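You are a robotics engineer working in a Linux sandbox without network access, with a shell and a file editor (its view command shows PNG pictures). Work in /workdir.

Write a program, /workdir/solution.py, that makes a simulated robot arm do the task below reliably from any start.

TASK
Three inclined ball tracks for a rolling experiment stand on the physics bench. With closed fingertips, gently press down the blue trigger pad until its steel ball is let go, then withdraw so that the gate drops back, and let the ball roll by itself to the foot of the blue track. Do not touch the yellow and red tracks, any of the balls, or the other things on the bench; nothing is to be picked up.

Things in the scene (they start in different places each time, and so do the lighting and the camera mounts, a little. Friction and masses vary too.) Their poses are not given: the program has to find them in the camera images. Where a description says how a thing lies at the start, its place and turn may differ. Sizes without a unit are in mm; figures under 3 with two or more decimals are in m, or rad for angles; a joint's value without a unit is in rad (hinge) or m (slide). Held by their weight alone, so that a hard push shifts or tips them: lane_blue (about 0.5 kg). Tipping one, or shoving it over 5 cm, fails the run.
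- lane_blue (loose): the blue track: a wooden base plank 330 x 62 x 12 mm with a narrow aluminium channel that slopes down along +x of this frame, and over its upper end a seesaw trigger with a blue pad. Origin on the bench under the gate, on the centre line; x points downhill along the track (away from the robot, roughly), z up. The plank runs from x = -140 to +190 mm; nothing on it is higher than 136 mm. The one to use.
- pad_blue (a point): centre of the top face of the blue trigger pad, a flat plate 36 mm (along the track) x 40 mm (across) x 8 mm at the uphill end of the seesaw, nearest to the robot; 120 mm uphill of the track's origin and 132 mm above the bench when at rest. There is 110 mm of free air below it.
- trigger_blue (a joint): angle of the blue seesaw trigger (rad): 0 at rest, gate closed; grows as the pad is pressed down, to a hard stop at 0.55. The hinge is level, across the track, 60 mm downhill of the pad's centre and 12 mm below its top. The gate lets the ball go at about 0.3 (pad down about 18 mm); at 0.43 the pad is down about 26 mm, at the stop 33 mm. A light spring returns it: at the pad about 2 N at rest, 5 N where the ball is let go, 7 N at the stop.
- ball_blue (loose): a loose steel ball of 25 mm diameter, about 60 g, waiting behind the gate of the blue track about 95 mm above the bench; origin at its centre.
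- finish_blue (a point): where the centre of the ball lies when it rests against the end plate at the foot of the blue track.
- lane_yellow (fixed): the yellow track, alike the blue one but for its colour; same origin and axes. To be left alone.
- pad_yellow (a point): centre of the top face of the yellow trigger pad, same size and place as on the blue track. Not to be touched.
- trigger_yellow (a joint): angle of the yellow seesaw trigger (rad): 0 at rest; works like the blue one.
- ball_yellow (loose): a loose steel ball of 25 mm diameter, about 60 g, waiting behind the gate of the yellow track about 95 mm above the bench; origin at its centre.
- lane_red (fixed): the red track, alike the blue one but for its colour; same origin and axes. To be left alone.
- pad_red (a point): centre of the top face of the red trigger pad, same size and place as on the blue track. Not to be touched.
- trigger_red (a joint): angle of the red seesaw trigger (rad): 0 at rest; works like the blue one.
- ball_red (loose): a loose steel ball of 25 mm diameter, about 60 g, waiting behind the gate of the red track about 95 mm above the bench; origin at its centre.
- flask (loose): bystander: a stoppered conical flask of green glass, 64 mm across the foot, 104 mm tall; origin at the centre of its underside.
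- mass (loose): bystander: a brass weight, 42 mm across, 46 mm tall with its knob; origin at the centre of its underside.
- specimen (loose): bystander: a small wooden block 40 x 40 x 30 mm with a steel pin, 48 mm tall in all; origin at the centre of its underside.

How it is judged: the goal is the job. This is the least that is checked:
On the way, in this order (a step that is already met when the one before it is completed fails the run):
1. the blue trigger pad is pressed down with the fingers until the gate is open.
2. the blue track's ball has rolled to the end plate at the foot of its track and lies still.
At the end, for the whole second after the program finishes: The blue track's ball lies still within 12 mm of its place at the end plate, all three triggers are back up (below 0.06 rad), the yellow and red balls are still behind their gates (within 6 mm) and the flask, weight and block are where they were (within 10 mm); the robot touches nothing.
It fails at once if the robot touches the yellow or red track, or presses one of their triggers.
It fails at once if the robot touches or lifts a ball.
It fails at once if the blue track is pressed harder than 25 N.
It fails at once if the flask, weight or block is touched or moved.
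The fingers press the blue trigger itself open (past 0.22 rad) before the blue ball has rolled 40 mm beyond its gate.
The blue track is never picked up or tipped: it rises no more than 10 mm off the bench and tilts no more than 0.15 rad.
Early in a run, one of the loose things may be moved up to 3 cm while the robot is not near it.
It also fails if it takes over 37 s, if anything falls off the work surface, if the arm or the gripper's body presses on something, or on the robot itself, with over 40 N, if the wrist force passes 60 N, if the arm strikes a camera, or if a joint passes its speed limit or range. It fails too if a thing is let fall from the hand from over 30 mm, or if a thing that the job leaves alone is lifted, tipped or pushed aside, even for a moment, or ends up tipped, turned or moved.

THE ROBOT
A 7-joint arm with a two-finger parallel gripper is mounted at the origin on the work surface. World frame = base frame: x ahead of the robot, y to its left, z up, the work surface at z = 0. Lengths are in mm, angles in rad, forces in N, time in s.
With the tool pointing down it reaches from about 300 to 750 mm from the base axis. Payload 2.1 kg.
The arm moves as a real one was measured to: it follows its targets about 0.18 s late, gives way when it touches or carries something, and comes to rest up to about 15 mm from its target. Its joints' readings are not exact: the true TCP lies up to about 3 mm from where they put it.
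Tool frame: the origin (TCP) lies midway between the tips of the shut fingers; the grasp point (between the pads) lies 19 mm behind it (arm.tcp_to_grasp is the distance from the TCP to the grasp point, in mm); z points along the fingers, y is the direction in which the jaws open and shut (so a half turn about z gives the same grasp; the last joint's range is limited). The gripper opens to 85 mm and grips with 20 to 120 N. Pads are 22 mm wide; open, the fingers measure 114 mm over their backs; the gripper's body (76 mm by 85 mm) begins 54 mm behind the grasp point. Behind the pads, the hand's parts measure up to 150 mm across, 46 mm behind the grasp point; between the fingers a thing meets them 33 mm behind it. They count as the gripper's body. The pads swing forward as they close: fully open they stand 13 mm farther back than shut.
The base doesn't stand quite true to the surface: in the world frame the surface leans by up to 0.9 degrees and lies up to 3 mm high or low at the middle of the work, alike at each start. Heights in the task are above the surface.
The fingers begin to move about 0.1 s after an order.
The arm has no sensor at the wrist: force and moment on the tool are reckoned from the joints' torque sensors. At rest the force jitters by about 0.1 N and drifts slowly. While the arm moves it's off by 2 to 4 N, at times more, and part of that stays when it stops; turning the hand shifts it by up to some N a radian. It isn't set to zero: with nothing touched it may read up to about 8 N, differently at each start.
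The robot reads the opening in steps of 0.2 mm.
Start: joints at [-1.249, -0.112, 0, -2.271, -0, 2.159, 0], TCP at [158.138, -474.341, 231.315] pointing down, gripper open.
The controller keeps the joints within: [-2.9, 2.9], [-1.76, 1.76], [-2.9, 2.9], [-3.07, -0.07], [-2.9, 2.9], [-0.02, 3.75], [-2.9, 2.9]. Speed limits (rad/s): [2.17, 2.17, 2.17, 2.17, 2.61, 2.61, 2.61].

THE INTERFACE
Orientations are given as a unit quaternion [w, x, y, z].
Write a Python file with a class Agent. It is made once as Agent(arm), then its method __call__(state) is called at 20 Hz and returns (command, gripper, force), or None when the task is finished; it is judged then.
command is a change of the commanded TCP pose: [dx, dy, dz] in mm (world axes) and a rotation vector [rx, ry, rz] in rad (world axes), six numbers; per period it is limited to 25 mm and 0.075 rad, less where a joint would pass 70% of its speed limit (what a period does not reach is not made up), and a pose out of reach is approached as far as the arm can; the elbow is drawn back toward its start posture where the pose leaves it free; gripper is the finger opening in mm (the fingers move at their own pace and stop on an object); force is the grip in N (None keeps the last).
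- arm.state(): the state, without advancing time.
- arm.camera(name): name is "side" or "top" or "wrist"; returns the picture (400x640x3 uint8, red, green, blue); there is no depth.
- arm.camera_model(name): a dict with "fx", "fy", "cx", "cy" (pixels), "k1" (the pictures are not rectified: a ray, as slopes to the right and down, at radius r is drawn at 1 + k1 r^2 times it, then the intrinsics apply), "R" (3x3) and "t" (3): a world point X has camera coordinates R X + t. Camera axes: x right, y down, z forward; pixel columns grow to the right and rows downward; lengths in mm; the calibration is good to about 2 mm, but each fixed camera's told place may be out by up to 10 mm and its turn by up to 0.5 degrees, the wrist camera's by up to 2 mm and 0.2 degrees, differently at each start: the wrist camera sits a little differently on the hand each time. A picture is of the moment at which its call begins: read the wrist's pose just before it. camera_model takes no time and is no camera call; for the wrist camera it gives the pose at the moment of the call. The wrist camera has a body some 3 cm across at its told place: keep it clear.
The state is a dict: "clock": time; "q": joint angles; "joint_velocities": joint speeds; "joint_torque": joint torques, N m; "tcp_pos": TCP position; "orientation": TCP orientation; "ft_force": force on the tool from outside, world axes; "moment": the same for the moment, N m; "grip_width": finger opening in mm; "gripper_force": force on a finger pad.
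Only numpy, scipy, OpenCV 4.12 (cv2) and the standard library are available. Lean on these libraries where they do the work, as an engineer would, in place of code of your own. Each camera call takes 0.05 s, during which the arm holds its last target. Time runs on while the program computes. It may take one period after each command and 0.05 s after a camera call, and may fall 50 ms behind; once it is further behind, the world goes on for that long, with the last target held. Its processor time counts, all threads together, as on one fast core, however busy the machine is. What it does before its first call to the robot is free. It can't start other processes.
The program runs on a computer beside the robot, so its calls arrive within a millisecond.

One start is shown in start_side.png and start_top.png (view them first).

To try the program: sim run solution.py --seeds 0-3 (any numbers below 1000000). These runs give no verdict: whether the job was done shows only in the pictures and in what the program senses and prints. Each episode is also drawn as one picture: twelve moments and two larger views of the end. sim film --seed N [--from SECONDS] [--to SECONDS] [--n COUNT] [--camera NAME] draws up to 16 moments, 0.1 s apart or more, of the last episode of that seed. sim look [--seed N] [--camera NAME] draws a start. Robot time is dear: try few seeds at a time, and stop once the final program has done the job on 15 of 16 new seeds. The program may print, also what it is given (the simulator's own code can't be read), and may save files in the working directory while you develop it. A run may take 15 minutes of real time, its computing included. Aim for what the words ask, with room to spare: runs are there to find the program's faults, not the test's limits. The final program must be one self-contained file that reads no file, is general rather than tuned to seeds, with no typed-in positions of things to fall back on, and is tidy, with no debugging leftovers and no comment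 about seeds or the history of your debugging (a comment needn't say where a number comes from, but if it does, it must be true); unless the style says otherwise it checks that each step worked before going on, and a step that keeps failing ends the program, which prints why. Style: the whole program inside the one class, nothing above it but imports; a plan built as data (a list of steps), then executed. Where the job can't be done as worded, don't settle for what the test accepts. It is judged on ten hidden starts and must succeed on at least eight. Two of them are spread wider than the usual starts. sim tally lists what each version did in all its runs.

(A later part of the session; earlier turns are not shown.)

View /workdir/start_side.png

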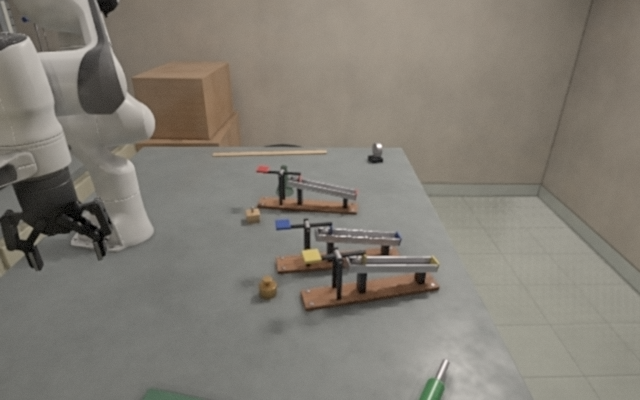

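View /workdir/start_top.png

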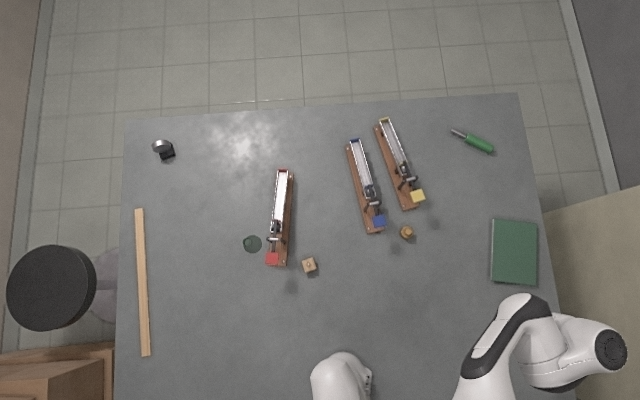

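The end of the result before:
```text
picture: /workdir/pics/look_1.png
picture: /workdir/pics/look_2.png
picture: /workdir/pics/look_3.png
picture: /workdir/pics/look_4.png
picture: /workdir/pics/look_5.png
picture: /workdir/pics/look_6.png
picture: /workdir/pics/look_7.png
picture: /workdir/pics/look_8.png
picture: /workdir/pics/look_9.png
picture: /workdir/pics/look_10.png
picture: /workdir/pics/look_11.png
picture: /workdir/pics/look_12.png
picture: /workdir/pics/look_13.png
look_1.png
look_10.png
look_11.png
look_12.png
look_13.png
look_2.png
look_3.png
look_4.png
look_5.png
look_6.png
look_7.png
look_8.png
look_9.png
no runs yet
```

```bash
cd /workdir; python3 -c "
import cv2,numpy as np
I=[cv2.imread(f'pics/look_{i}.png') for i in range(1,14)]
print(I[0].shape)
cv2.imwrite('m1.png',np.vstack([np.hstack(I[0:6:2]),np.hstack(I[6:12:2])]))
cv2.imwrite('m2.png',np.vstack([np.hstack(I[1:6:2]),np.hstack(I[7:12:2])]))"
```

View /workdir/m1.png

View /workdir/m2.png

View /workdir/pics/look_13.png

```text
(400, 640, 3)
```

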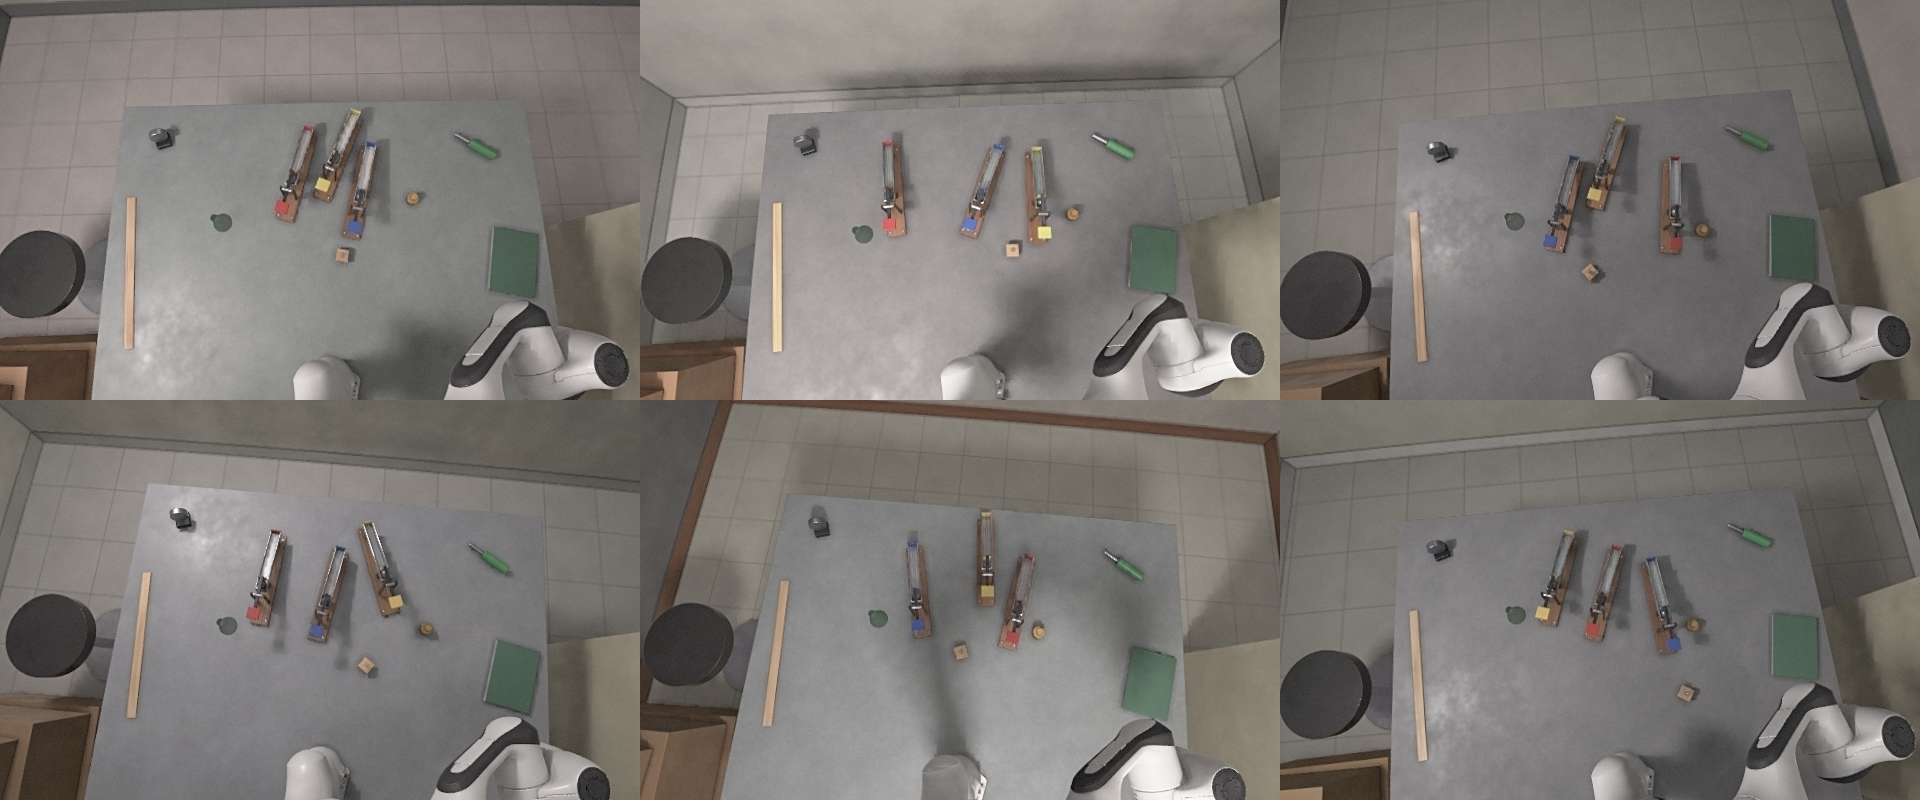

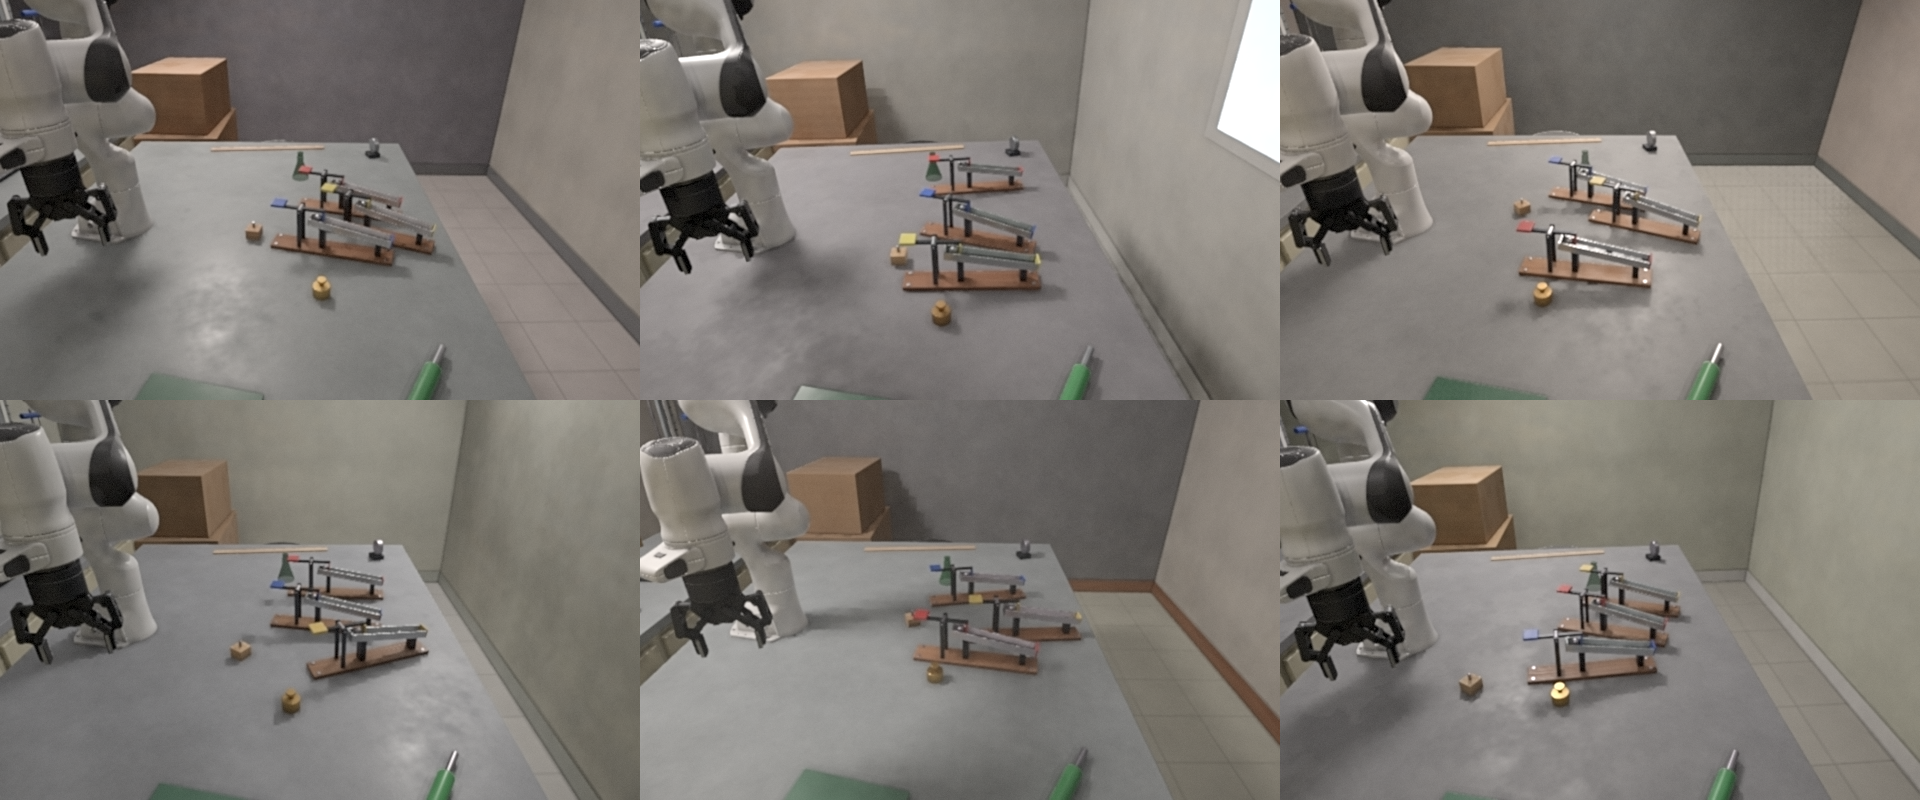

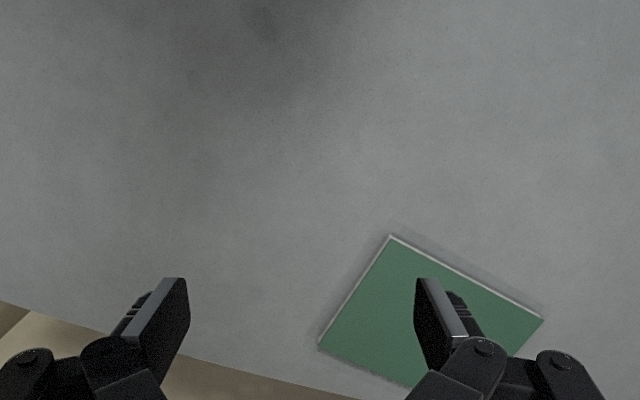

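```bash
cd /workdir; cat > probe.py <<'E'
import numpy as np
from scipy.spatial.transform import Rotation as Ro
class Agent:
    def __init__(s,arm): s.arm=arm
    def __call__(s,st):
        np.set_printoptions(precision=3,suppress=True)
        print(st, s.arm.tcp_to_grasp)
        q=st['orientation'];R=Ro.from_quat([*q[1:],q[0]]).as_matrix();print(R)
        for n in ('top','side','wrist'):
            m=s.arm.camera_model(n);print(n,m);C=-np.array(m['R']).T@m['t'];print(C)
        print(R.T@(C-st['tcp_pos']),R.T@np.array(m['R']).T)
        return None
E
sim run probe.py --seeds 0; python3 -c "import scipy;print(scipy.__version__)"
```

```text
seed 0: ran (1.3 s)
  peaks (forces smoothed over 0.04 s; joint_speed as a share of its limit): {'wrist_N': 0.06, 'joint_speed': 0.0}
  printed:
    {'clock': 0.0, 'q': array([-1.249, -0.113,  0.   , -2.273, -0.   ,  2.159,  0.   ]), 'joint_velocities': array([-0.001, -0.001, -0.001, -0.   ,  0.   ,  0.001,  0.   ]), 'joint_torque': array([ -1.771, -28.58 ,  -1.762,  25.96 ,   0.307,   3.647,   0.275]), 'tcp_pos': array([ 157.883, -473.569,  230.783]), 'orientation': array([-0.   ,  0.811, -0.585, -0.   ]), 'ft_force': array([ 2.192,  2.944, -4.85 ]), 'moment': array([ 0.487, -0.131,  0.138]), 'gripper_force': 0.0, 'grip_width': 85.44200000000001} 18.700000000000003
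    [[ 0.316 -0.949 -0.   ]
     [-0.949 -0.316  0.001]
     [-0.001  0.    -1.   ]]
    top {'fx': 359.2282426990657, 'fy': 359.2282426990657, 'cx': 327.3712587454185, 'cy': 197.90545542654584, 'k1': -0.030504701710611676, 'R': array([[-0.027, -1.   , -0.016],
           [-0.974,  0.03 , -0.223],
           [ 0.223,  0.01 , -0.975]]), 't': array([  10.682,  574.338, 1116.323])}
    [ 310.626  -17.284 1216.293]
    side {'fx': 397.97158220749543, 'fy': 397.97158220749543, 'cx': 317.97755240450476, 'cy': 197.21389349315965, 'k1': -0.03601303959999609, 'R': array([[ 1.   , -0.009,  0.003],
           [-0.001, -0.447, -0.895],
           [ 0.009,  0.895, -0.447]]), 't': array([-565.174,   89.709, 1182.609])}
    [  554.36  -1022.894   610.25 ]
    wrist {'fx': 395.40778316757485, 'fy': 395.40778316757485, 'cx': 321.8825742470365, 'cy': 200.30225340119645, 'k1': -0.08585290614375167, 'R': array([[ 0.948,  0.317, -0.   ],
           [ 0.302, -0.901,  0.311],
           [ 0.099, -0.295, -0.95 ]]), 't': array([  -8.804, -514.579,  225.439])}
    [ 141.284 -394.515  374.284]
    [ -80.417   -9.254 -143.405] [[-0.001  0.95   0.312]
     [-1.    -0.001 -0.   ]
     [ 0.    -0.312  0.95 ]]
1 run
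1.16.1
```

```bash
cd /workdir; mkdir -p d; cat > probe.py <<'E'
import numpy as np, cv2, pickle
from scipy.spatial.transform import Rotation as Ro
class Agent:
    def __init__(s,arm):
        s.arm=arm; s.g=s.run(); s.log=[]; s.pics=[]; s.cmd=np.zeros(3)
    def __call__(s,st):
        s.st=st
        c=next(s.g,None)
        if c is None:
            pickle.dump((s.log,s.pics),open('d/p_%d.pkl'%s.id,'wb')); print(s.id); return None
        s.cmd=s.cmd+c[:3]; s.log.append((st,s.cmd))
        return c,0,40
    def rot(s): return Ro.from_quat(s.st['orientation'],scalar_first=True)
    def snap(s,n,tag):
        m=s.arm.camera_model(n); st=s.arm.state(); im=s.arm.camera(n); s.pics.append((tag,n,m,im,st)); return m,im
    def back(s,m,uv,z):
        K=np.array([[m['fx'],0,m['cx']],[0,m['fy'],m['cy']],[0,0,1]])
        p=cv2.undistortPoints(np.array(uv,float).reshape(-1,1,2),K,np.array([m['k1'],0,0,0])).reshape(-1,2)
        d=np.c_[p,np.ones(len(p))]@m['R'];C=-m['R'].T@m['t']
        return C+d*((z-C[2])/d[:,2:])
    def blobs(s,im):
        h=cv2.cvtColor(im,cv2.COLOR_RGB2HSV)
        n,l,st,c=cv2.connectedComponentsWithStats(cv2.inRange(h,(100,80,40),(128,255,255)))
        o=np.argsort(-st[1:,4])+1
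        return c[o],st[o,4]
    def move(s,p,R,T):
        dp=p-s.st['tcp_pos'];dr=(R*s.rot().inv()).as_rotvec()
        u=np.linspace(0,1,int(T*20)+1);w=np.diff(u*u*(3-2*u))
        for k in w: yield np.r_[dp,dr]*k
        for _ in range(10): yield np.zeros(6)
        print(round(s.st['clock'],2),'err',(p-s.st['tcp_pos']).round(1),(R*s.rot().inv()).as_rotvec().round(3),s.st['q'].round(2))
    def run(s):
        m,im=s.snap('top','start');c,a=s.blobs(im);print(c[:4],a[:4])
        pad=s.back(m,c[0],132)[0]
        e=s.back(m,c[1:],65);dd=np.linalg.norm(e[:,:2]-pad[:2],axis=1);e=e[np.argmin(abs(dd-300))]
        s.id=int(pad[0]*10);print(pad,e)
        ex=e-pad;ex[2]=0;ex/=np.linalg.norm(ex);ez=np.array([0,0,1.]);ey=np.cross(ez,ex)
        R=Ro.from_matrix(np.c_[-ey,-ex,-ez])
        sv=pad+ex*130+ez*110-ey*10
        yield from s.move(sv,R,2.8)
        m,im=s.snap('wrist','survey');c,a=s.blobs(im);pad=s.back(m,c[0],132)[0];print(pad)
        yield from s.move(pad+ez*45,R,1.3)
        m,im=s.snap('wrist','hover');c,a=s.blobs(im);pad=s.back(m,c[0],132)[0];print(pad)
        for _ in range(3): yield from s.move(pad+ez*18-ex*4,R,.5)
        s.snap('wrist','near')
        for i in range(140):
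            if s.st['tcp_pos'][2]<106: break
            if i%6==0: s.snap('wrist','press')
            yield np.array([0,0,-.6,0,0,0])
        for i in range(20):
            if i%4==0: s.snap('wrist','hold')
            yield np.zeros(6)
        s.snap('side','hold');s.snap('top','hold')
        yield from s.move(pad+ez*45,R,1.3)
        s.snap('wrist','up')
        yield from s.move(sv,R,1.3)
        s.snap('wrist','end')
E
sim run probe.py --seeds 0-1
```

```text
seed 0: ran (20.55 s)
  peaks (forces smoothed over 0.04 s; joint_speed as a share of its limit): {'wrist_N': 6.18, 'joint_speed': 0.35}
  printed:
    [[353.81443299 226.29896907]
     [370.         144.        ]] [97 19]
    [468.09723279 -84.42169129 132.        ] [ 758.01528999 -155.81685973   65.        ]
    3.35 err [ 3.4 -0.8  4.3] [-0.003  0.012 -0.013] [-0.52  0.18  0.33 -1.91 -0.06  2.09  1.63]
    [460.87699823 -88.90737161 132.        ]
    5.2 err [-4.6  3.9  0.1] [ 0.011 -0.033  0.008] [-0.37 -0.09  0.18 -2.39 -0.    2.27  1.63]
    [461.54477857 -86.42107861 132.        ]
    6.25 err [ 1.2 -0.4  0.3] [0.003 0.    0.011] [-0.31 -0.09  0.13 -2.48  0.01  2.39  1.63]
    7.25 err [ 1.  -0.9  0.1] [-0.001  0.001  0.009] [-0.28 -0.09  0.09 -2.48  0.01  2.39  1.63]
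    8.25 err [ 1.  -0.8  0. ] [-0.003  0.002  0.001] [-0.25 -0.09  0.07 -2.48  0.01  2.39  1.62]
    17.35 err [-1.9 -0.8 18. ] [-0.006  0.011  0.002] [-0.2  -0.09  0.02 -2.46  0.01  2.38  1.62]
    19.2 err [ 2.8 -4.3 -3.3] [-0.008  0.006  0.003] [-0.2   0.17 -0.   -1.89  0.01  2.06  1.6 ]
    4680
seed 1: ran (20.5 s)
  peaks (forces smoothed over 0.04 s; joint_speed as a share of its limit): {'wrist_N': 6.02, 'joint_speed': 0.4}
  printed:
    [[329.10204082 223.53061224]
     [357.6875     146.5       ]] [98 16]
    [468.30110672  11.05442797 132.        ] [744.00831149 -97.34981846  65.        ]
    3.35 err [ 3.7 -0.4  4.3] [-0.004  0.011 -0.012] [-0.47  0.13  0.4  -1.98 -0.05  2.1   1.89]
    [472.97131833  -6.16787222 132.        ]
    5.2 err [-5.3  3.4  0.3] [ 0.011 -0.032 -0.008] [-0.25 -0.08  0.24 -2.38  0.01  2.27  1.91]
    [473.54316907  -3.96718461 132.        ]
    6.25 err [1.3 0.2 0.1] [ 0.002  0.001 -0.   ] [-0.18 -0.08  0.17 -2.47  0.02  2.39  1.93]
    7.25 err [ 1.2 -0.5 -0.1] [-0.002  0.002  0.002] [-0.13 -0.08  0.12 -2.47  0.02  2.39  1.93]
    8.25 err [ 1.2 -1.  -0.3] [-0.005  0.002  0.002] [-0.09 -0.08  0.09 -2.47  0.02  2.39  1.93]
    17.3 err [-1.6 -2.3 18. ] [-0.009  0.01   0.005] [-0.02 -0.08  0.02 -2.45  0.01  2.37  1.93]
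    19.15 err [ 3.4 -3.6 -3.5] [0.004 0.006 0.031] [-0.05  0.11 -0.03 -1.96 -0.    2.08  1.91]
    4683
seed 0 drawn, picture: /workdir/pics/film_3_0.png
seed 1 drawn, picture: /workdir/pics/film_3_1.png
2 run
```

```bash
cd /workdir; cat > v.py <<'E'
import pickle,sys,cv2,numpy as np
np.set_printoptions(precision=1,suppress=True)
log,pics=pickle.load(open(sys.argv[1],'rb'))
for st,c in log[150:330:3]: print(round(st['clock'],2),st['tcp_pos'],c+log[0][0]['tcp_pos'],st['ft_force'],st['grip_width'])
pr=[p for p in pics if p[0]=='press']
sel=pics[1:4]+pr[-7::2]+[p for p in pics if p[0]=='hold'][-3:]+pics[-2:]
I=[]
for t,n,m,im,st in sel:
    im=im[...,::-1].copy();cv2.putText(im,'%s %.2f z%.1f'%(t,st['clock'],st['tcp_pos'][2]),(5,20),0,.6,(0,255,255),2);I.append(im)
cv2.imwrite('m1.png',np.vstack([np.hstack(I[i:i+3]) for i in range(0,12,3)]))
E
python3 v.py d/p_4680.pkl
```

View /workdir/m1.png

View /workdir/pics/film_3_1.png

```text
7.65 [456.6 -84.6 149.9] [458.7 -83.7 154.8] [ 5.6  2.2 -5.7] 0.0
7.8 [456.6 -84.8 149.9] [458.7 -83.7 154.9] [ 5.8  2.6 -5.9] 0.0
7.95 [456.6 -84.8 149.9] [458.7 -83.7 154.9] [ 5.8  2.5 -5.8] 0.0
8.1 [456.6 -84.8 150. ] [458.7 -83.7 154.9] [ 6.   2.6 -5.7] 0.0
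8.25 [456.6 -84.7 150. ] [458.7 -83.7 154.3] [ 5.8  2.4 -5.6] 0.0
8.5 [456.6 -84.6 150. ] [458.7 -83.7 152.5] [ 5.8  2.5 -5.5] 0.0
8.65 [456.8 -84.6 150. ] [458.7 -83.7 150.7] [ 5.7  2.3 -5.6] 0.0
8.85 [457.2 -84.6 150.1] [458.7 -83.7 148.9] [ 5.6  2.4 -5.6] 0.0
9.0 [457.3 -84.6 149.9] [458.7 -83.7 147.1] [ 5.4  2.2 -5.3] 0.0
9.2 [456.7 -84.5 148.7] [458.7 -83.7 145.3] [ 5.2  1.8 -5.2] 0.0
9.35 [456.4 -84.4 147.8] [458.7 -83.7 143.5] [ 5.5  2.  -4.9] 0.0
9.55 [456.2 -84.3 145.8] [458.7 -83.7 141.7] [ 5.2  1.6 -5.3] 0.0
9.7 [456.2 -84.2 144.2] [458.7 -83.7 139.9] [ 5.   0.9 -5.2] 0.0
9.9 [456.2 -84.2 142. ] [458.7 -83.7 138.1] [ 5.   0.8 -4.6] 0.0
10.05 [456.3 -84.2 140.6] [458.7 -83.7 136.3] [ 4.5  0.8 -4.5] 0.0
10.25 [456.3 -84.1 138.5] [458.7 -83.7 134.5] [ 5.1  1.  -4.5] 0.0
10.4 [456.4 -84.1 137. ] [458.7 -83.7 132.7] [ 5.1  1.1 -4.4] 0.0
10.6 [456.4 -84.  134.9] [458.7 -83.7 130.9] [ 5.1  1.5 -4.4] 0.0
10.75 [456.4 -84.  133.4] [458.7 -83.7 129.1] [ 4.9  1.5 -4.2] 0.0
10.95 [456.4 -84.  131.7] [458.7 -83.7 127.3] [ 4.1  1.9 -2.5] 0.0
11.1 [456.4 -84.  131.6] [458.7 -83.7 125.5] [ 4.   1.7 -2.5] 0.0
11.3 [456.2 -83.9 130.5] [458.7 -83.7 123.7] [ 3.3  1.8 -2.5] 0.0
11.45 [456.1 -83.8 129.4] [458.7 -83.7 121.9] [ 3.1  1.9 -2.5] -0.0
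11.65 [455.8 -83.7 127.6] [458.7 -83.7 120.1] [ 3.1  2.2 -2.1] -0.0
11.8 [455.7 -83.7 126.3] [458.7 -83.7 118.3] [ 3.6  2.2 -2. ] -0.0
12.0 [455.5 -83.6 124.5] [458.7 -83.7 116.5] [ 3.9  2.  -2.3] -0.0
12.15 [455.5 -83.5 123.2] [458.7 -83.7 114.7] [ 4.  2. -2.] -0.0
12.35 [455.4 -83.5 121.4] [458.7 -83.7 112.9] [ 3.1  2.7 -1.6] -0.0
12.5 [455.4 -83.4 120.1] [458.7 -83.7 111.1] [ 3.5  2.6 -1.3] -0.0
12.7 [455.4 -83.4 118.3] [458.7 -83.7 109.3] [ 3.4  2.8 -1.3] -0.0
12.85 [455.4 -83.4 117. ] [458.7 -83.7 107.5] [ 3.6  2.9 -0.9] -0.0
13.05 [455.5 -83.4 115.3] [458.7 -83.7 105.7] [ 3.8  2.3 -0.6] -0.0
13.2 [455.6 -83.3 114.1] [458.7 -83.7 103.9] [ 3.7  2.3 -0.1] -0.0
13.4 [455.8 -83.3 112.4] [458.7 -83.7 102.1] [ 2.6  2.  -0. ] -0.0
13.55 [456.3 -83.5 111.3] [458.7 -83.7 100.3] [2.7 2.5 0. ] -0.0
13.75 [456.6 -83.5 109.6] [458.7 -83.7  98.5] [3.1 1.9 0. ] -0.0
13.9 [456.8 -83.5 108.4] [458.7 -83.7  96.7] [2.7 2.5 0.6] -0.0
14.1 [457.1 -83.5 106.7] [458.7 -83.7  94.9] [2.5 2.6 0.8] -0.0
14.3 [457.5 -83.6 105.1] [458.7 -83.7  94.3] [2.4 2.5 1.1] -0.0
14.45 [457.7 -83.6 104.2] [458.7 -83.7  94.3] [2.5 2.2 1.1] -0.0
14.65 [457.7 -83.6 104.1] [458.7 -83.7  94.3] [2.5 2.1 1.2] -0.0
14.85 [457.7 -83.6 104.1] [458.7 -83.7  94.3] [2.5 2.1 1.2] -0.0
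15.05 [457.7 -83.6 104.1] [458.7 -83.7  94.3] [2.6 2.1 1.2] -0.0
15.2 [457.7 -83.6 104.1] [458.7 -83.7  94.3] [2.4 2.1 1.2] -0.0
15.4 [457.7 -83.6 104.1] [458.7 -83.7  94.3] [2.5 2.1 1.2] -0.0
15.65 [457.7 -83.6 104.1] [458.9 -83.8  96.9] [2.6 2.1 1.2] -0.0
15.8 [457.7 -83.6 104.1] [459.2 -84.1 104.1] [2.5 2.2 1.1] -0.0
15.95 [457.7 -83.6 104.2] [459.8 -84.5 114.4] [2.3 2.3 1. ] -0.0
16.1 [458.6 -83.9 107. ] [460.4 -85.  126.5] [ 2.3  2.5 -0.2] -0.0
16.25 [459.  -84.3 115.5] [461.1 -85.4 139. ] [ 2.5  1.9 -0.5] -0.0
16.4 [459.6 -84.7 127.3] [461.7 -85.9 150.7] [ 2.6  1.4 -3. ] -0.0
16.55 [461.3 -85.2 138.3] [462.2 -86.3 160.1] [ 5.6  2.3 -5.4] 0.0
16.7 [462.3 -85.3 146.8] [462.5 -86.5 165.9] [ 4.2  2.4 -5.8] 0.0
16.85 [463.1 -85.4 154.1] [462.6 -86.5 167.1] [ 4.9  2.1 -5.5] 0.0
17.0 [463.6 -85.5 158.4] [462.6 -86.5 167.1] [ 5.3  0.8 -5.4] 0.0
17.15 [463.5 -85.6 159. ] [462.6 -86.5 167.1] [ 5.1  1.1 -5.3] 0.0
17.3 [463.4 -85.6 159. ] [462.6 -86.5 167.1] [ 5.2  1.1 -5.3] 0.0
17.5 [463.4 -85.6 159. ] [467.3 -88.  170.2] [ 5.1  0.9 -5.4] 0.0
17.65 [464.1 -85.9 160.1] [479.9 -91.9 178.3] [ 4.4  0.9 -6.7] 0.0
17.8 [469.3 -87.4 167.6] [498.1 -97.5 190.1] [ 3.6  2.6 -5.6] 0.0
```

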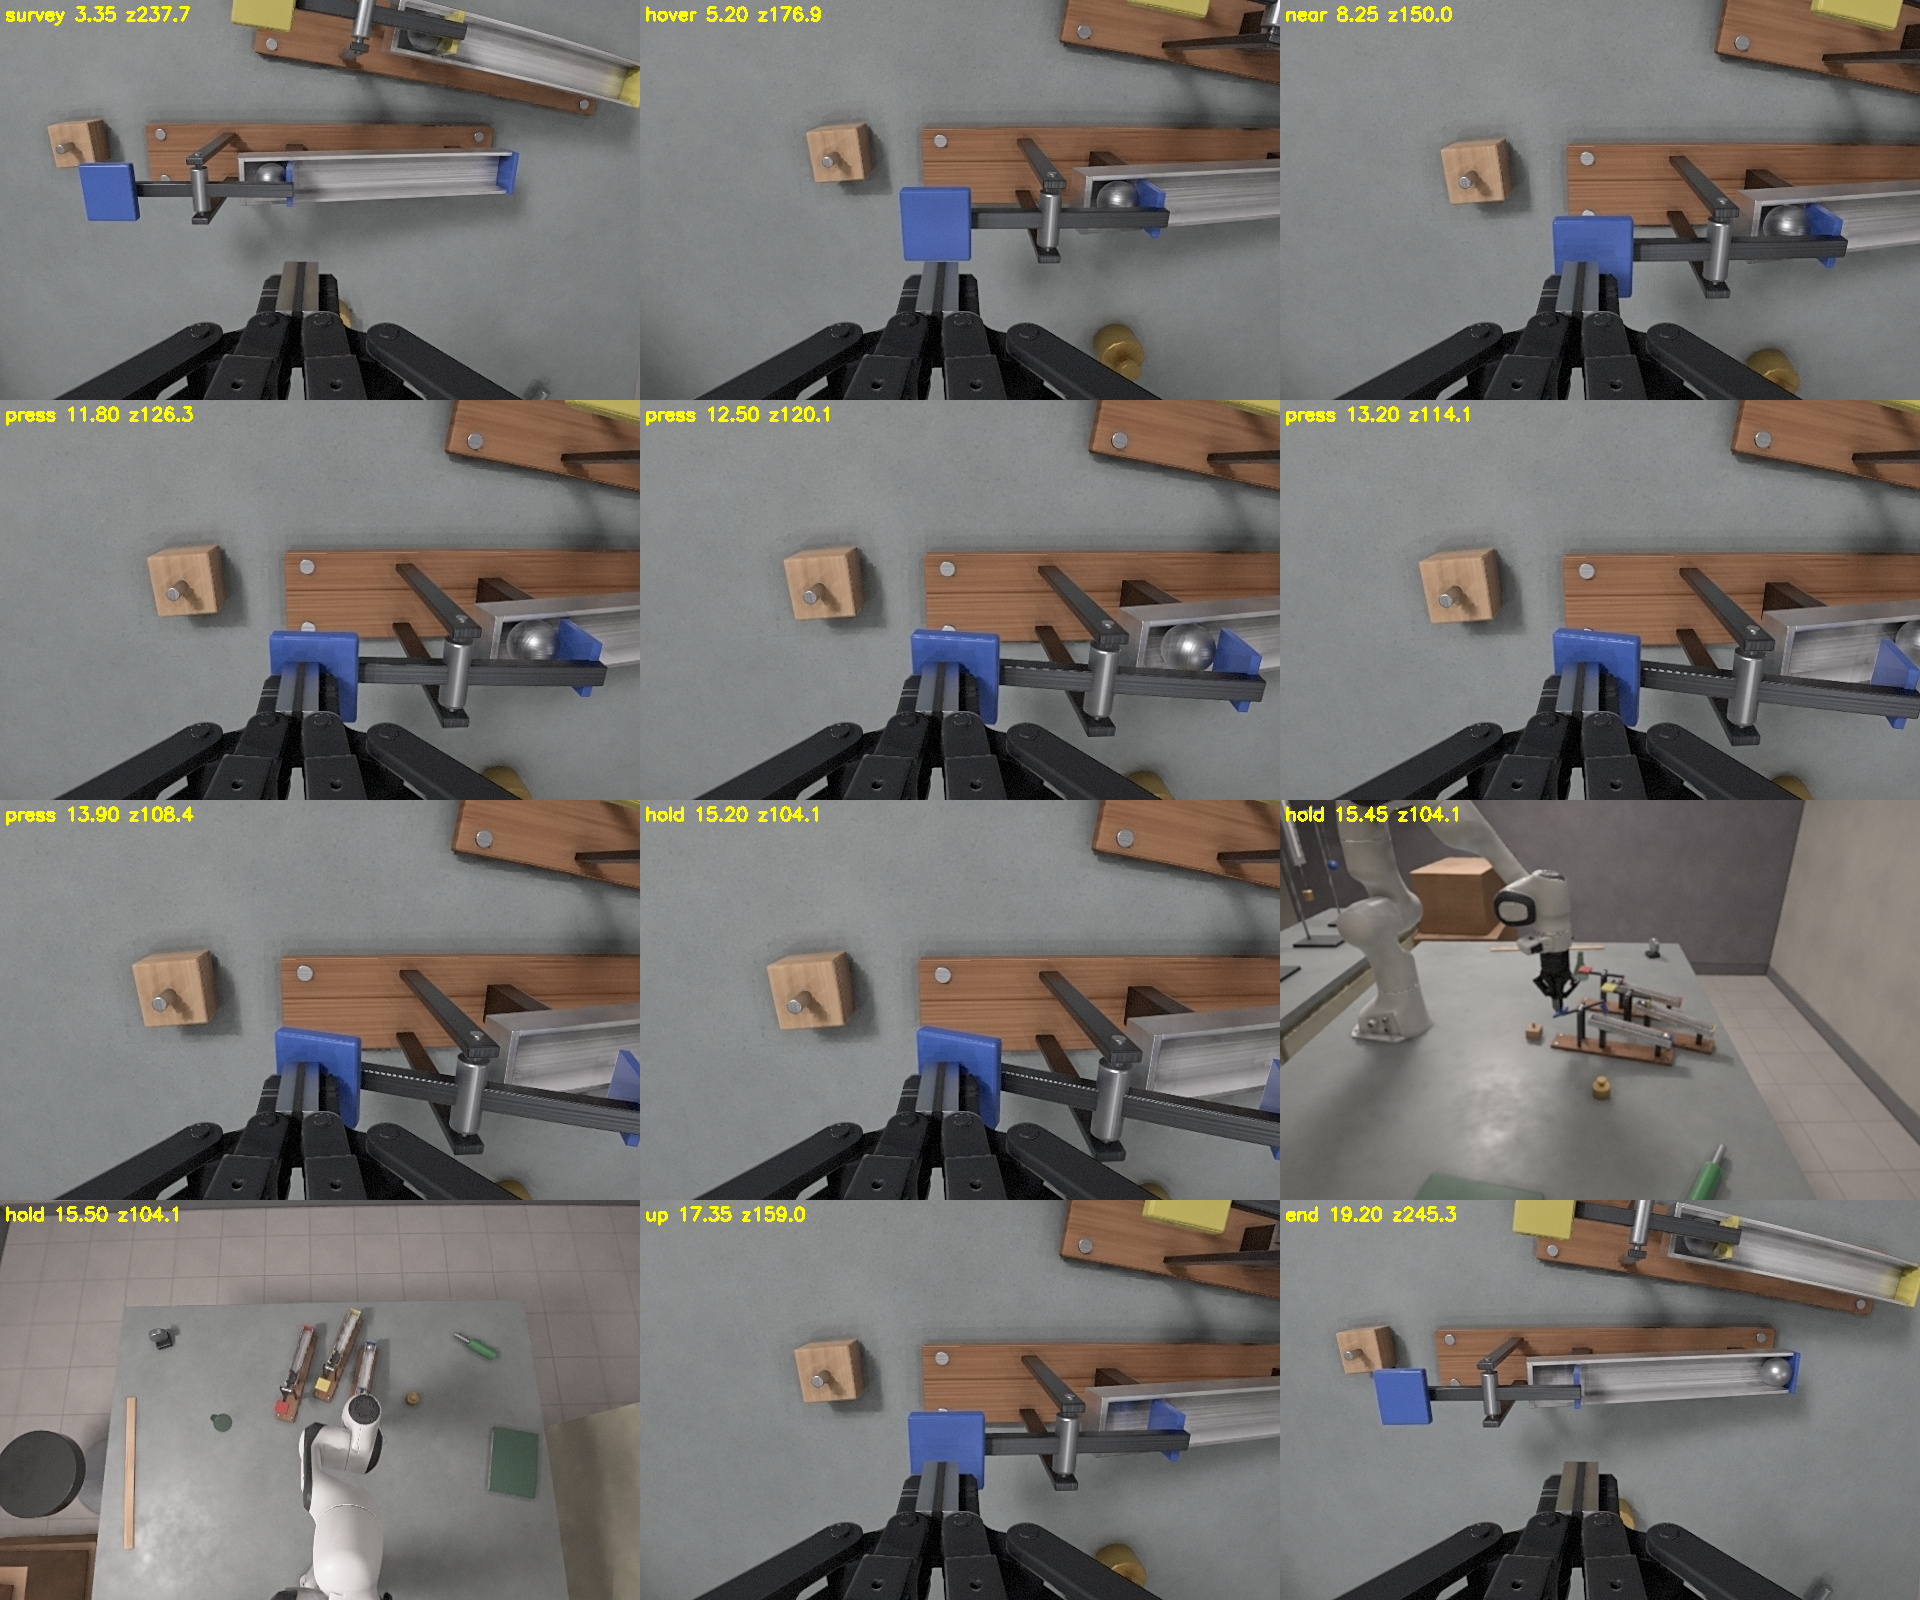

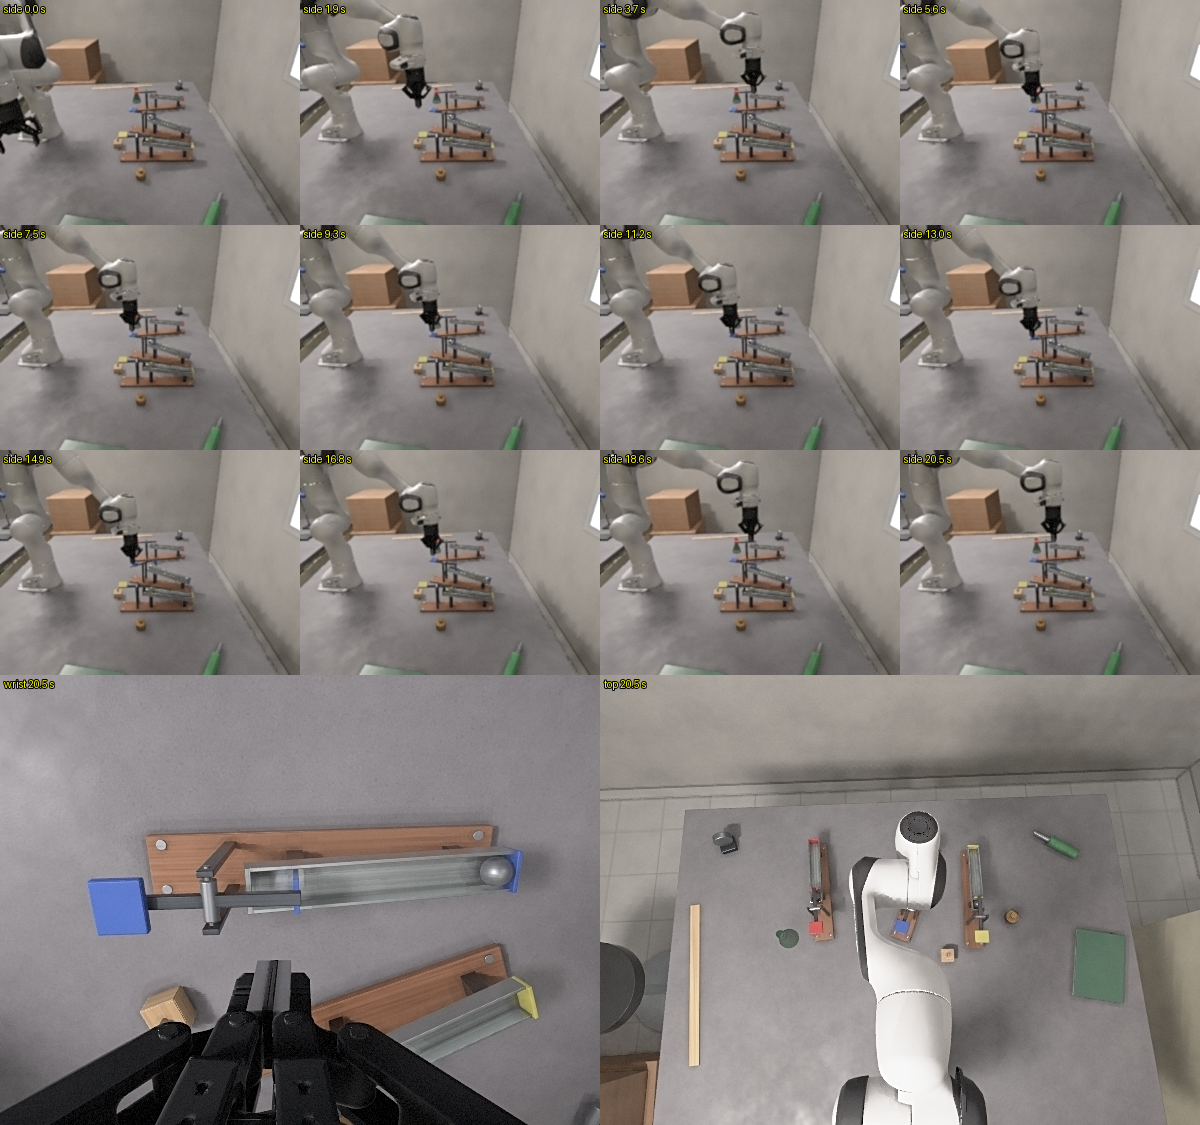

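```bash
cd /workdir; cat > off.py <<'E'
import pickle,cv2,numpy as np
from probe import Agent
np.set_printoptions(precision=1,suppress=True,linewidth=200)
A=Agent(None)
def tri(obs):
    M=np.zeros((3,3));b=np.zeros(3)
    for m,uv in obs:
        C=-m['R'].T@m['t'];d=A.back(m,uv,0)[0]-C;d/=np.linalg.norm(d);P=np.eye(3)-np.outer(d,d);M+=P;b+=P@C
    return np.linalg.solve(M,b)
for f in ('4680','4683'):
    log,pics=pickle.load(open(f'd/p_{f}.pkl','rb'))
    W={p[0]:p for p in pics if p[1]=='wrist'}
    print('pad',tri([(W[k][2],A.blobs(W[k][3])[0][0]) for k in('survey','hover')]))
    ob={}
    for k,r in(('survey',17),('hover',22),('near',24),('end',15)):
        g=cv2.cvtColor(W[k][3],cv2.COLOR_RGB2GRAY)
        c=cv2.HoughCircles(g,cv2.HOUGH_GRADIENT_ALT,1,10,param1=100,param2=.6,minRadius=r-4,maxRadius=r+4);print(k,c)
    c,a=A.blobs(W['end'][3]);print(c[:4],a[:4]);pad=A.back(W['end'][2],c[0],132)[0]
    for z in (45,55,65,75): print(z,np.linalg.norm((A.back(W['end'][2],c[1],z)[0]-pad)[:2]))
    s=[p for p in pics if p[1]=='side'][0];cs,a=A.blobs(s[3]);i=np.argmax(cs[:,0]);print(cs[i],a[i],tri([(s[2],cs[i]),(W['end'][2],c[1])]))
    print(np.array([[s['tcp_pos'][2],s['ft_force'][2]] for s,_ in log if 9<s['clock']<14.6]).T)
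E
python3 off.py
for s in $(seq 10 45); do sim look --seed $s --camera top >/dev/null; done
python3 -c "
import cv2,numpy as np
from probe import Agent
A=Agent(None)
I=[cv2.imread(f'pics/look_{i}.png') for i in range(14,50)]
for im in I:
    c,a=A.blobs(im[...,::-1].copy());h=cv2.cvtColor(im,cv2.COLOR_BGR2HSV);print(len(a),a[:5],c[:3].round().tolist(),h[int(c[0,1]),int(c[0,0])])
I=[i[70:310,170:490] for i in I]
cv2.imwrite('m1.png',np.vstack([np.hstack(I[i:i+6]) for i in range(0,36,6)]))"
```

View /workdir/m1.png

```text
pad [460.6 -88.2 130.3]
survey [[[607.   78.   17.2]
  [322.  291.   18.1]]]
hover [[[472.  347.   22.5]]]
near None
end [[[498.  174.   15.2]
  [604.   82.   14.8]
  [263.  172.   14.9]
  [423.   42.   15.6]
  [229.  175.   15. ]
  [ 99.  142.   15.4]
  [ 73.  146.   16.3]]]
[[122.9 196.5]
 [512.8 171.7]
 [296.3 179. ]
 [297.  203.4]] [2863  372   80   39]
45 313.40091047285364
55 308.27211082548945
65 303.161638675674
75 298.07043670978965
[323.5 206.5] 11 [ 640.8 -128.1  166.4]
[[149.3 149.  148.7 148.5 148.1 147.8 146.8 146.3 145.8 145.3 144.8 144.2 143.1 142.5 142.  141.6 141.1 140.6 139.5 138.9 138.5 138.  137.5 137.  135.9 135.4 134.9 134.4 133.9 133.4 132.3 131.9
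  131.7 131.7 131.7 131.6 131.1 130.8 130.5 130.1 129.8 129.4 128.5 128.  127.6 127.2 126.8 126.3 125.4 124.9 124.5 124.1 123.7 123.2 122.3 121.8 121.4 121.  120.6 120.1 119.2 118.7 118.3 117.9
  117.5 117.  116.1 115.6 115.3 114.9 114.5 114.1 113.2 112.7 112.4 112.  111.6 111.3 110.4 110.  109.6 109.2 108.8 108.4 107.5 107.  106.7 106.3 105.9 105.1 104.7 104.4 104.2 104.1]
 [ -5.6  -5.5  -5.2  -4.9  -4.9  -4.9  -5.2  -5.5  -5.3  -5.1  -5.   -5.2  -5.1  -4.7  -4.6  -4.2  -4.4  -4.5  -4.2  -4.6  -4.5  -4.4  -4.3  -4.4  -4.6  -4.6  -4.4  -4.4  -4.3  -4.2  -3.9  -2.4
   -2.5  -2.6  -2.5  -2.5  -2.7  -2.7  -2.5  -2.6  -2.4  -2.5  -2.5  -2.2  -2.1  -2.2  -2.1  -2.   -2.3  -2.2  -2.3  -2.3  -2.1  -2.   -1.9  -2.   -1.6  -1.5  -1.6  -1.3  -1.3  -1.3  -1.3  -1.
   -1.2  -0.9  -0.8  -0.5  -0.6  -0.5  -0.4  -0.1  -0.5  -0.1  -0.    0.    0.1   0.   -0.2   0.1   0.    0.2   0.5   0.6   0.7   0.7   0.8   0.8   0.9   1.1   1.    1.1   1.1   1.3]]
pad [472.3  -5.7 129.6]
survey [[[498.  147.   16.6]
  [315.  289.   17.7]]]
hover [[[476.  211.   23.2]
  [353.  306.   22.5]]]
near None
end [[[513.  173.   15.9]
  [349.  315.   14.9]]]
[[145.9 206.7]
 [530.2 171.7]
 [318.2 185.5]
 [318.8 209.7]] [2872  378   70   39]
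45 315.35121749887196
55 309.7328392062156
65 304.1364954154686
75 298.56342518902176
[392. 228.] 1 [ 757.8 -119.1   62.6]
[[149.5 149.1 148.8 148.4 148.  147.5 146.4 145.8 145.3 144.8 144.3 143.8 142.6 142.1 141.6 141.1 140.7 140.2 139.  138.5 138.  137.6 137.1 136.6 135.5 134.9 134.4 134.  133.5 133.  132.8 132.7
  132.7 132.6 132.4 132.  131.2 130.8 130.4 130.  129.6 129.1 128.1 127.7 127.3 126.9 126.5 126.  125.  124.6 124.2 123.8 123.3 122.9 121.9 121.5 121.1 120.6 120.2 119.8 118.8 118.3 117.9 117.5
  117.1 116.7 115.8 115.3 115.  114.6 114.2 113.8 112.8 112.4 112.  111.7 111.3 110.9 110.  109.6 109.2 108.8 108.4 107.9 107.1 106.6 106.3 105.9 105.1 104.8 104.5 104.3 104.2 104.2]
 [ -0.7  -0.4  -0.3  -0.4  -0.5  -0.3  -0.6  -0.6  -0.5  -0.4  -0.2  -0.2  -0.   -0.2  -0.5  -0.7  -0.9  -0.6  -0.4  -0.7  -0.9  -0.9  -0.6  -0.6  -0.3  -0.6  -0.9  -0.8  -0.9   0.7   1.    1.1
    1.    1.    1.1   1.    1.3   1.1   1.1   1.2   1.5   1.6   1.7   1.6   1.6   1.5   1.3   1.3   1.5   1.6   1.6   1.9   1.9   2.    2.1   2.7   2.5   2.6   3.    3.2   3.5   3.7   3.8   3.9
    3.7   3.9   3.8   3.8   4.    4.    4.1   4.2   4.3   4.5   4.6   4.8   5.    4.7   4.5   4.4   4.5   4.1   4.1   4.    4.1   4.4   4.3   4.5   4.7   4.5   4.6   4.5   4.5   4.5]]
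2 [82  9] [[374.0, 234.0], [357.0, 149.0]] [114 110 134]
2 [118   9] [[246.0, 246.0], [268.0, 162.0]] [113 127 124]
2 [95 10] [[368.0, 228.0], [329.0, 150.0]] [114 116 154]
2 [97  5] [[384.0, 215.0], [388.0, 133.0]] [113 115 135]
2 [104  15] [[301.0, 214.0], [309.0, 130.0]] [113 121 131]
1 [76] [[297.0, 210.0]] [114 104 171]
2 [69 10] [[411.0, 269.0], [400.0, 180.0]] [114  98 170]
2 [80  2] [[264.0, 224.0], [266.0, 140.0]] [114 101 152]
2 [115  31] [[295.0, 224.0], [285.0, 141.0]] [112 139 174]
2 [82  6] [[328.0, 217.0], [377.0, 150.0]] [113 111 136]
2 [122  10] [[272.0, 250.0], [281.0, 162.0]] [114 129 123]
1 [84] [[388.0, 212.0]] [113 110 137]
2 [130  20] [[392.0, 255.0], [413.0, 171.0]] [113 132 157]
2 [111  10] [[252.0, 211.0], [285.0, 134.0]] [113 119 157]
3 [66  1  1] [[269.0, 246.0], [261.0, 160.0], [263.0, 160.0]] [114  98 148]
1 [65] [[403.0, 229.0]] [114  97 171]
2 [79  6] [[331.0, 209.0], [361.0, 133.0]] [114 113 151]
2 [104  12] [[270.0, 214.0], [288.0, 133.0]] [114 117 155]
2 [92  8] [[328.0, 238.0], [371.0, 164.0]] [114 115 146]
2 [98  9] [[265.0, 243.0], [243.0, 160.0]] [114 114 143]
2 [24  6] [[422.0, 233.0], [392.0, 150.0]] [115  83 173]
2 [107  13] [[419.0, 206.0], [385.0, 131.0]] [113 121 122]
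2 [52  2] [[256.0, 227.0], [286.0, 144.0]] [114  91 159]
2 [112  19] [[377.0, 220.0], [354.0, 136.0]] [113 128 175]
1 [82] [[282.0, 225.0]] [115 106 145]
2 [81 11] [[380.0, 211.0], [345.0, 133.0]] [114 101 136]
1 [78] [[331.0, 216.0]] [114 109 138]
2 [104  15] [[264.0, 255.0], [254.0, 169.0]] [113 115 171]
1 [77] [[316.0, 222.0]] [113 113 153]
1 [81] [[310.0, 237.0]] [114 113 135]
1 [75] [[317.0, 244.0]] [114 104 130]
1 [90] [[407.0, 231.0]] [114 108 144]
1 [75] [[285.0, 214.0]] [114 111 143]
2 [102  15] [[324.0, 220.0], [352.0, 140.0]] [113 122 150]
3 [81  2  1] [[315.0, 244.0], [302.0, 159.0], [300.0, 159.0]] [114 114 148]
2 [104  10] [[422.0, 245.0], [390.0, 160.0]] [114 112 132]
```

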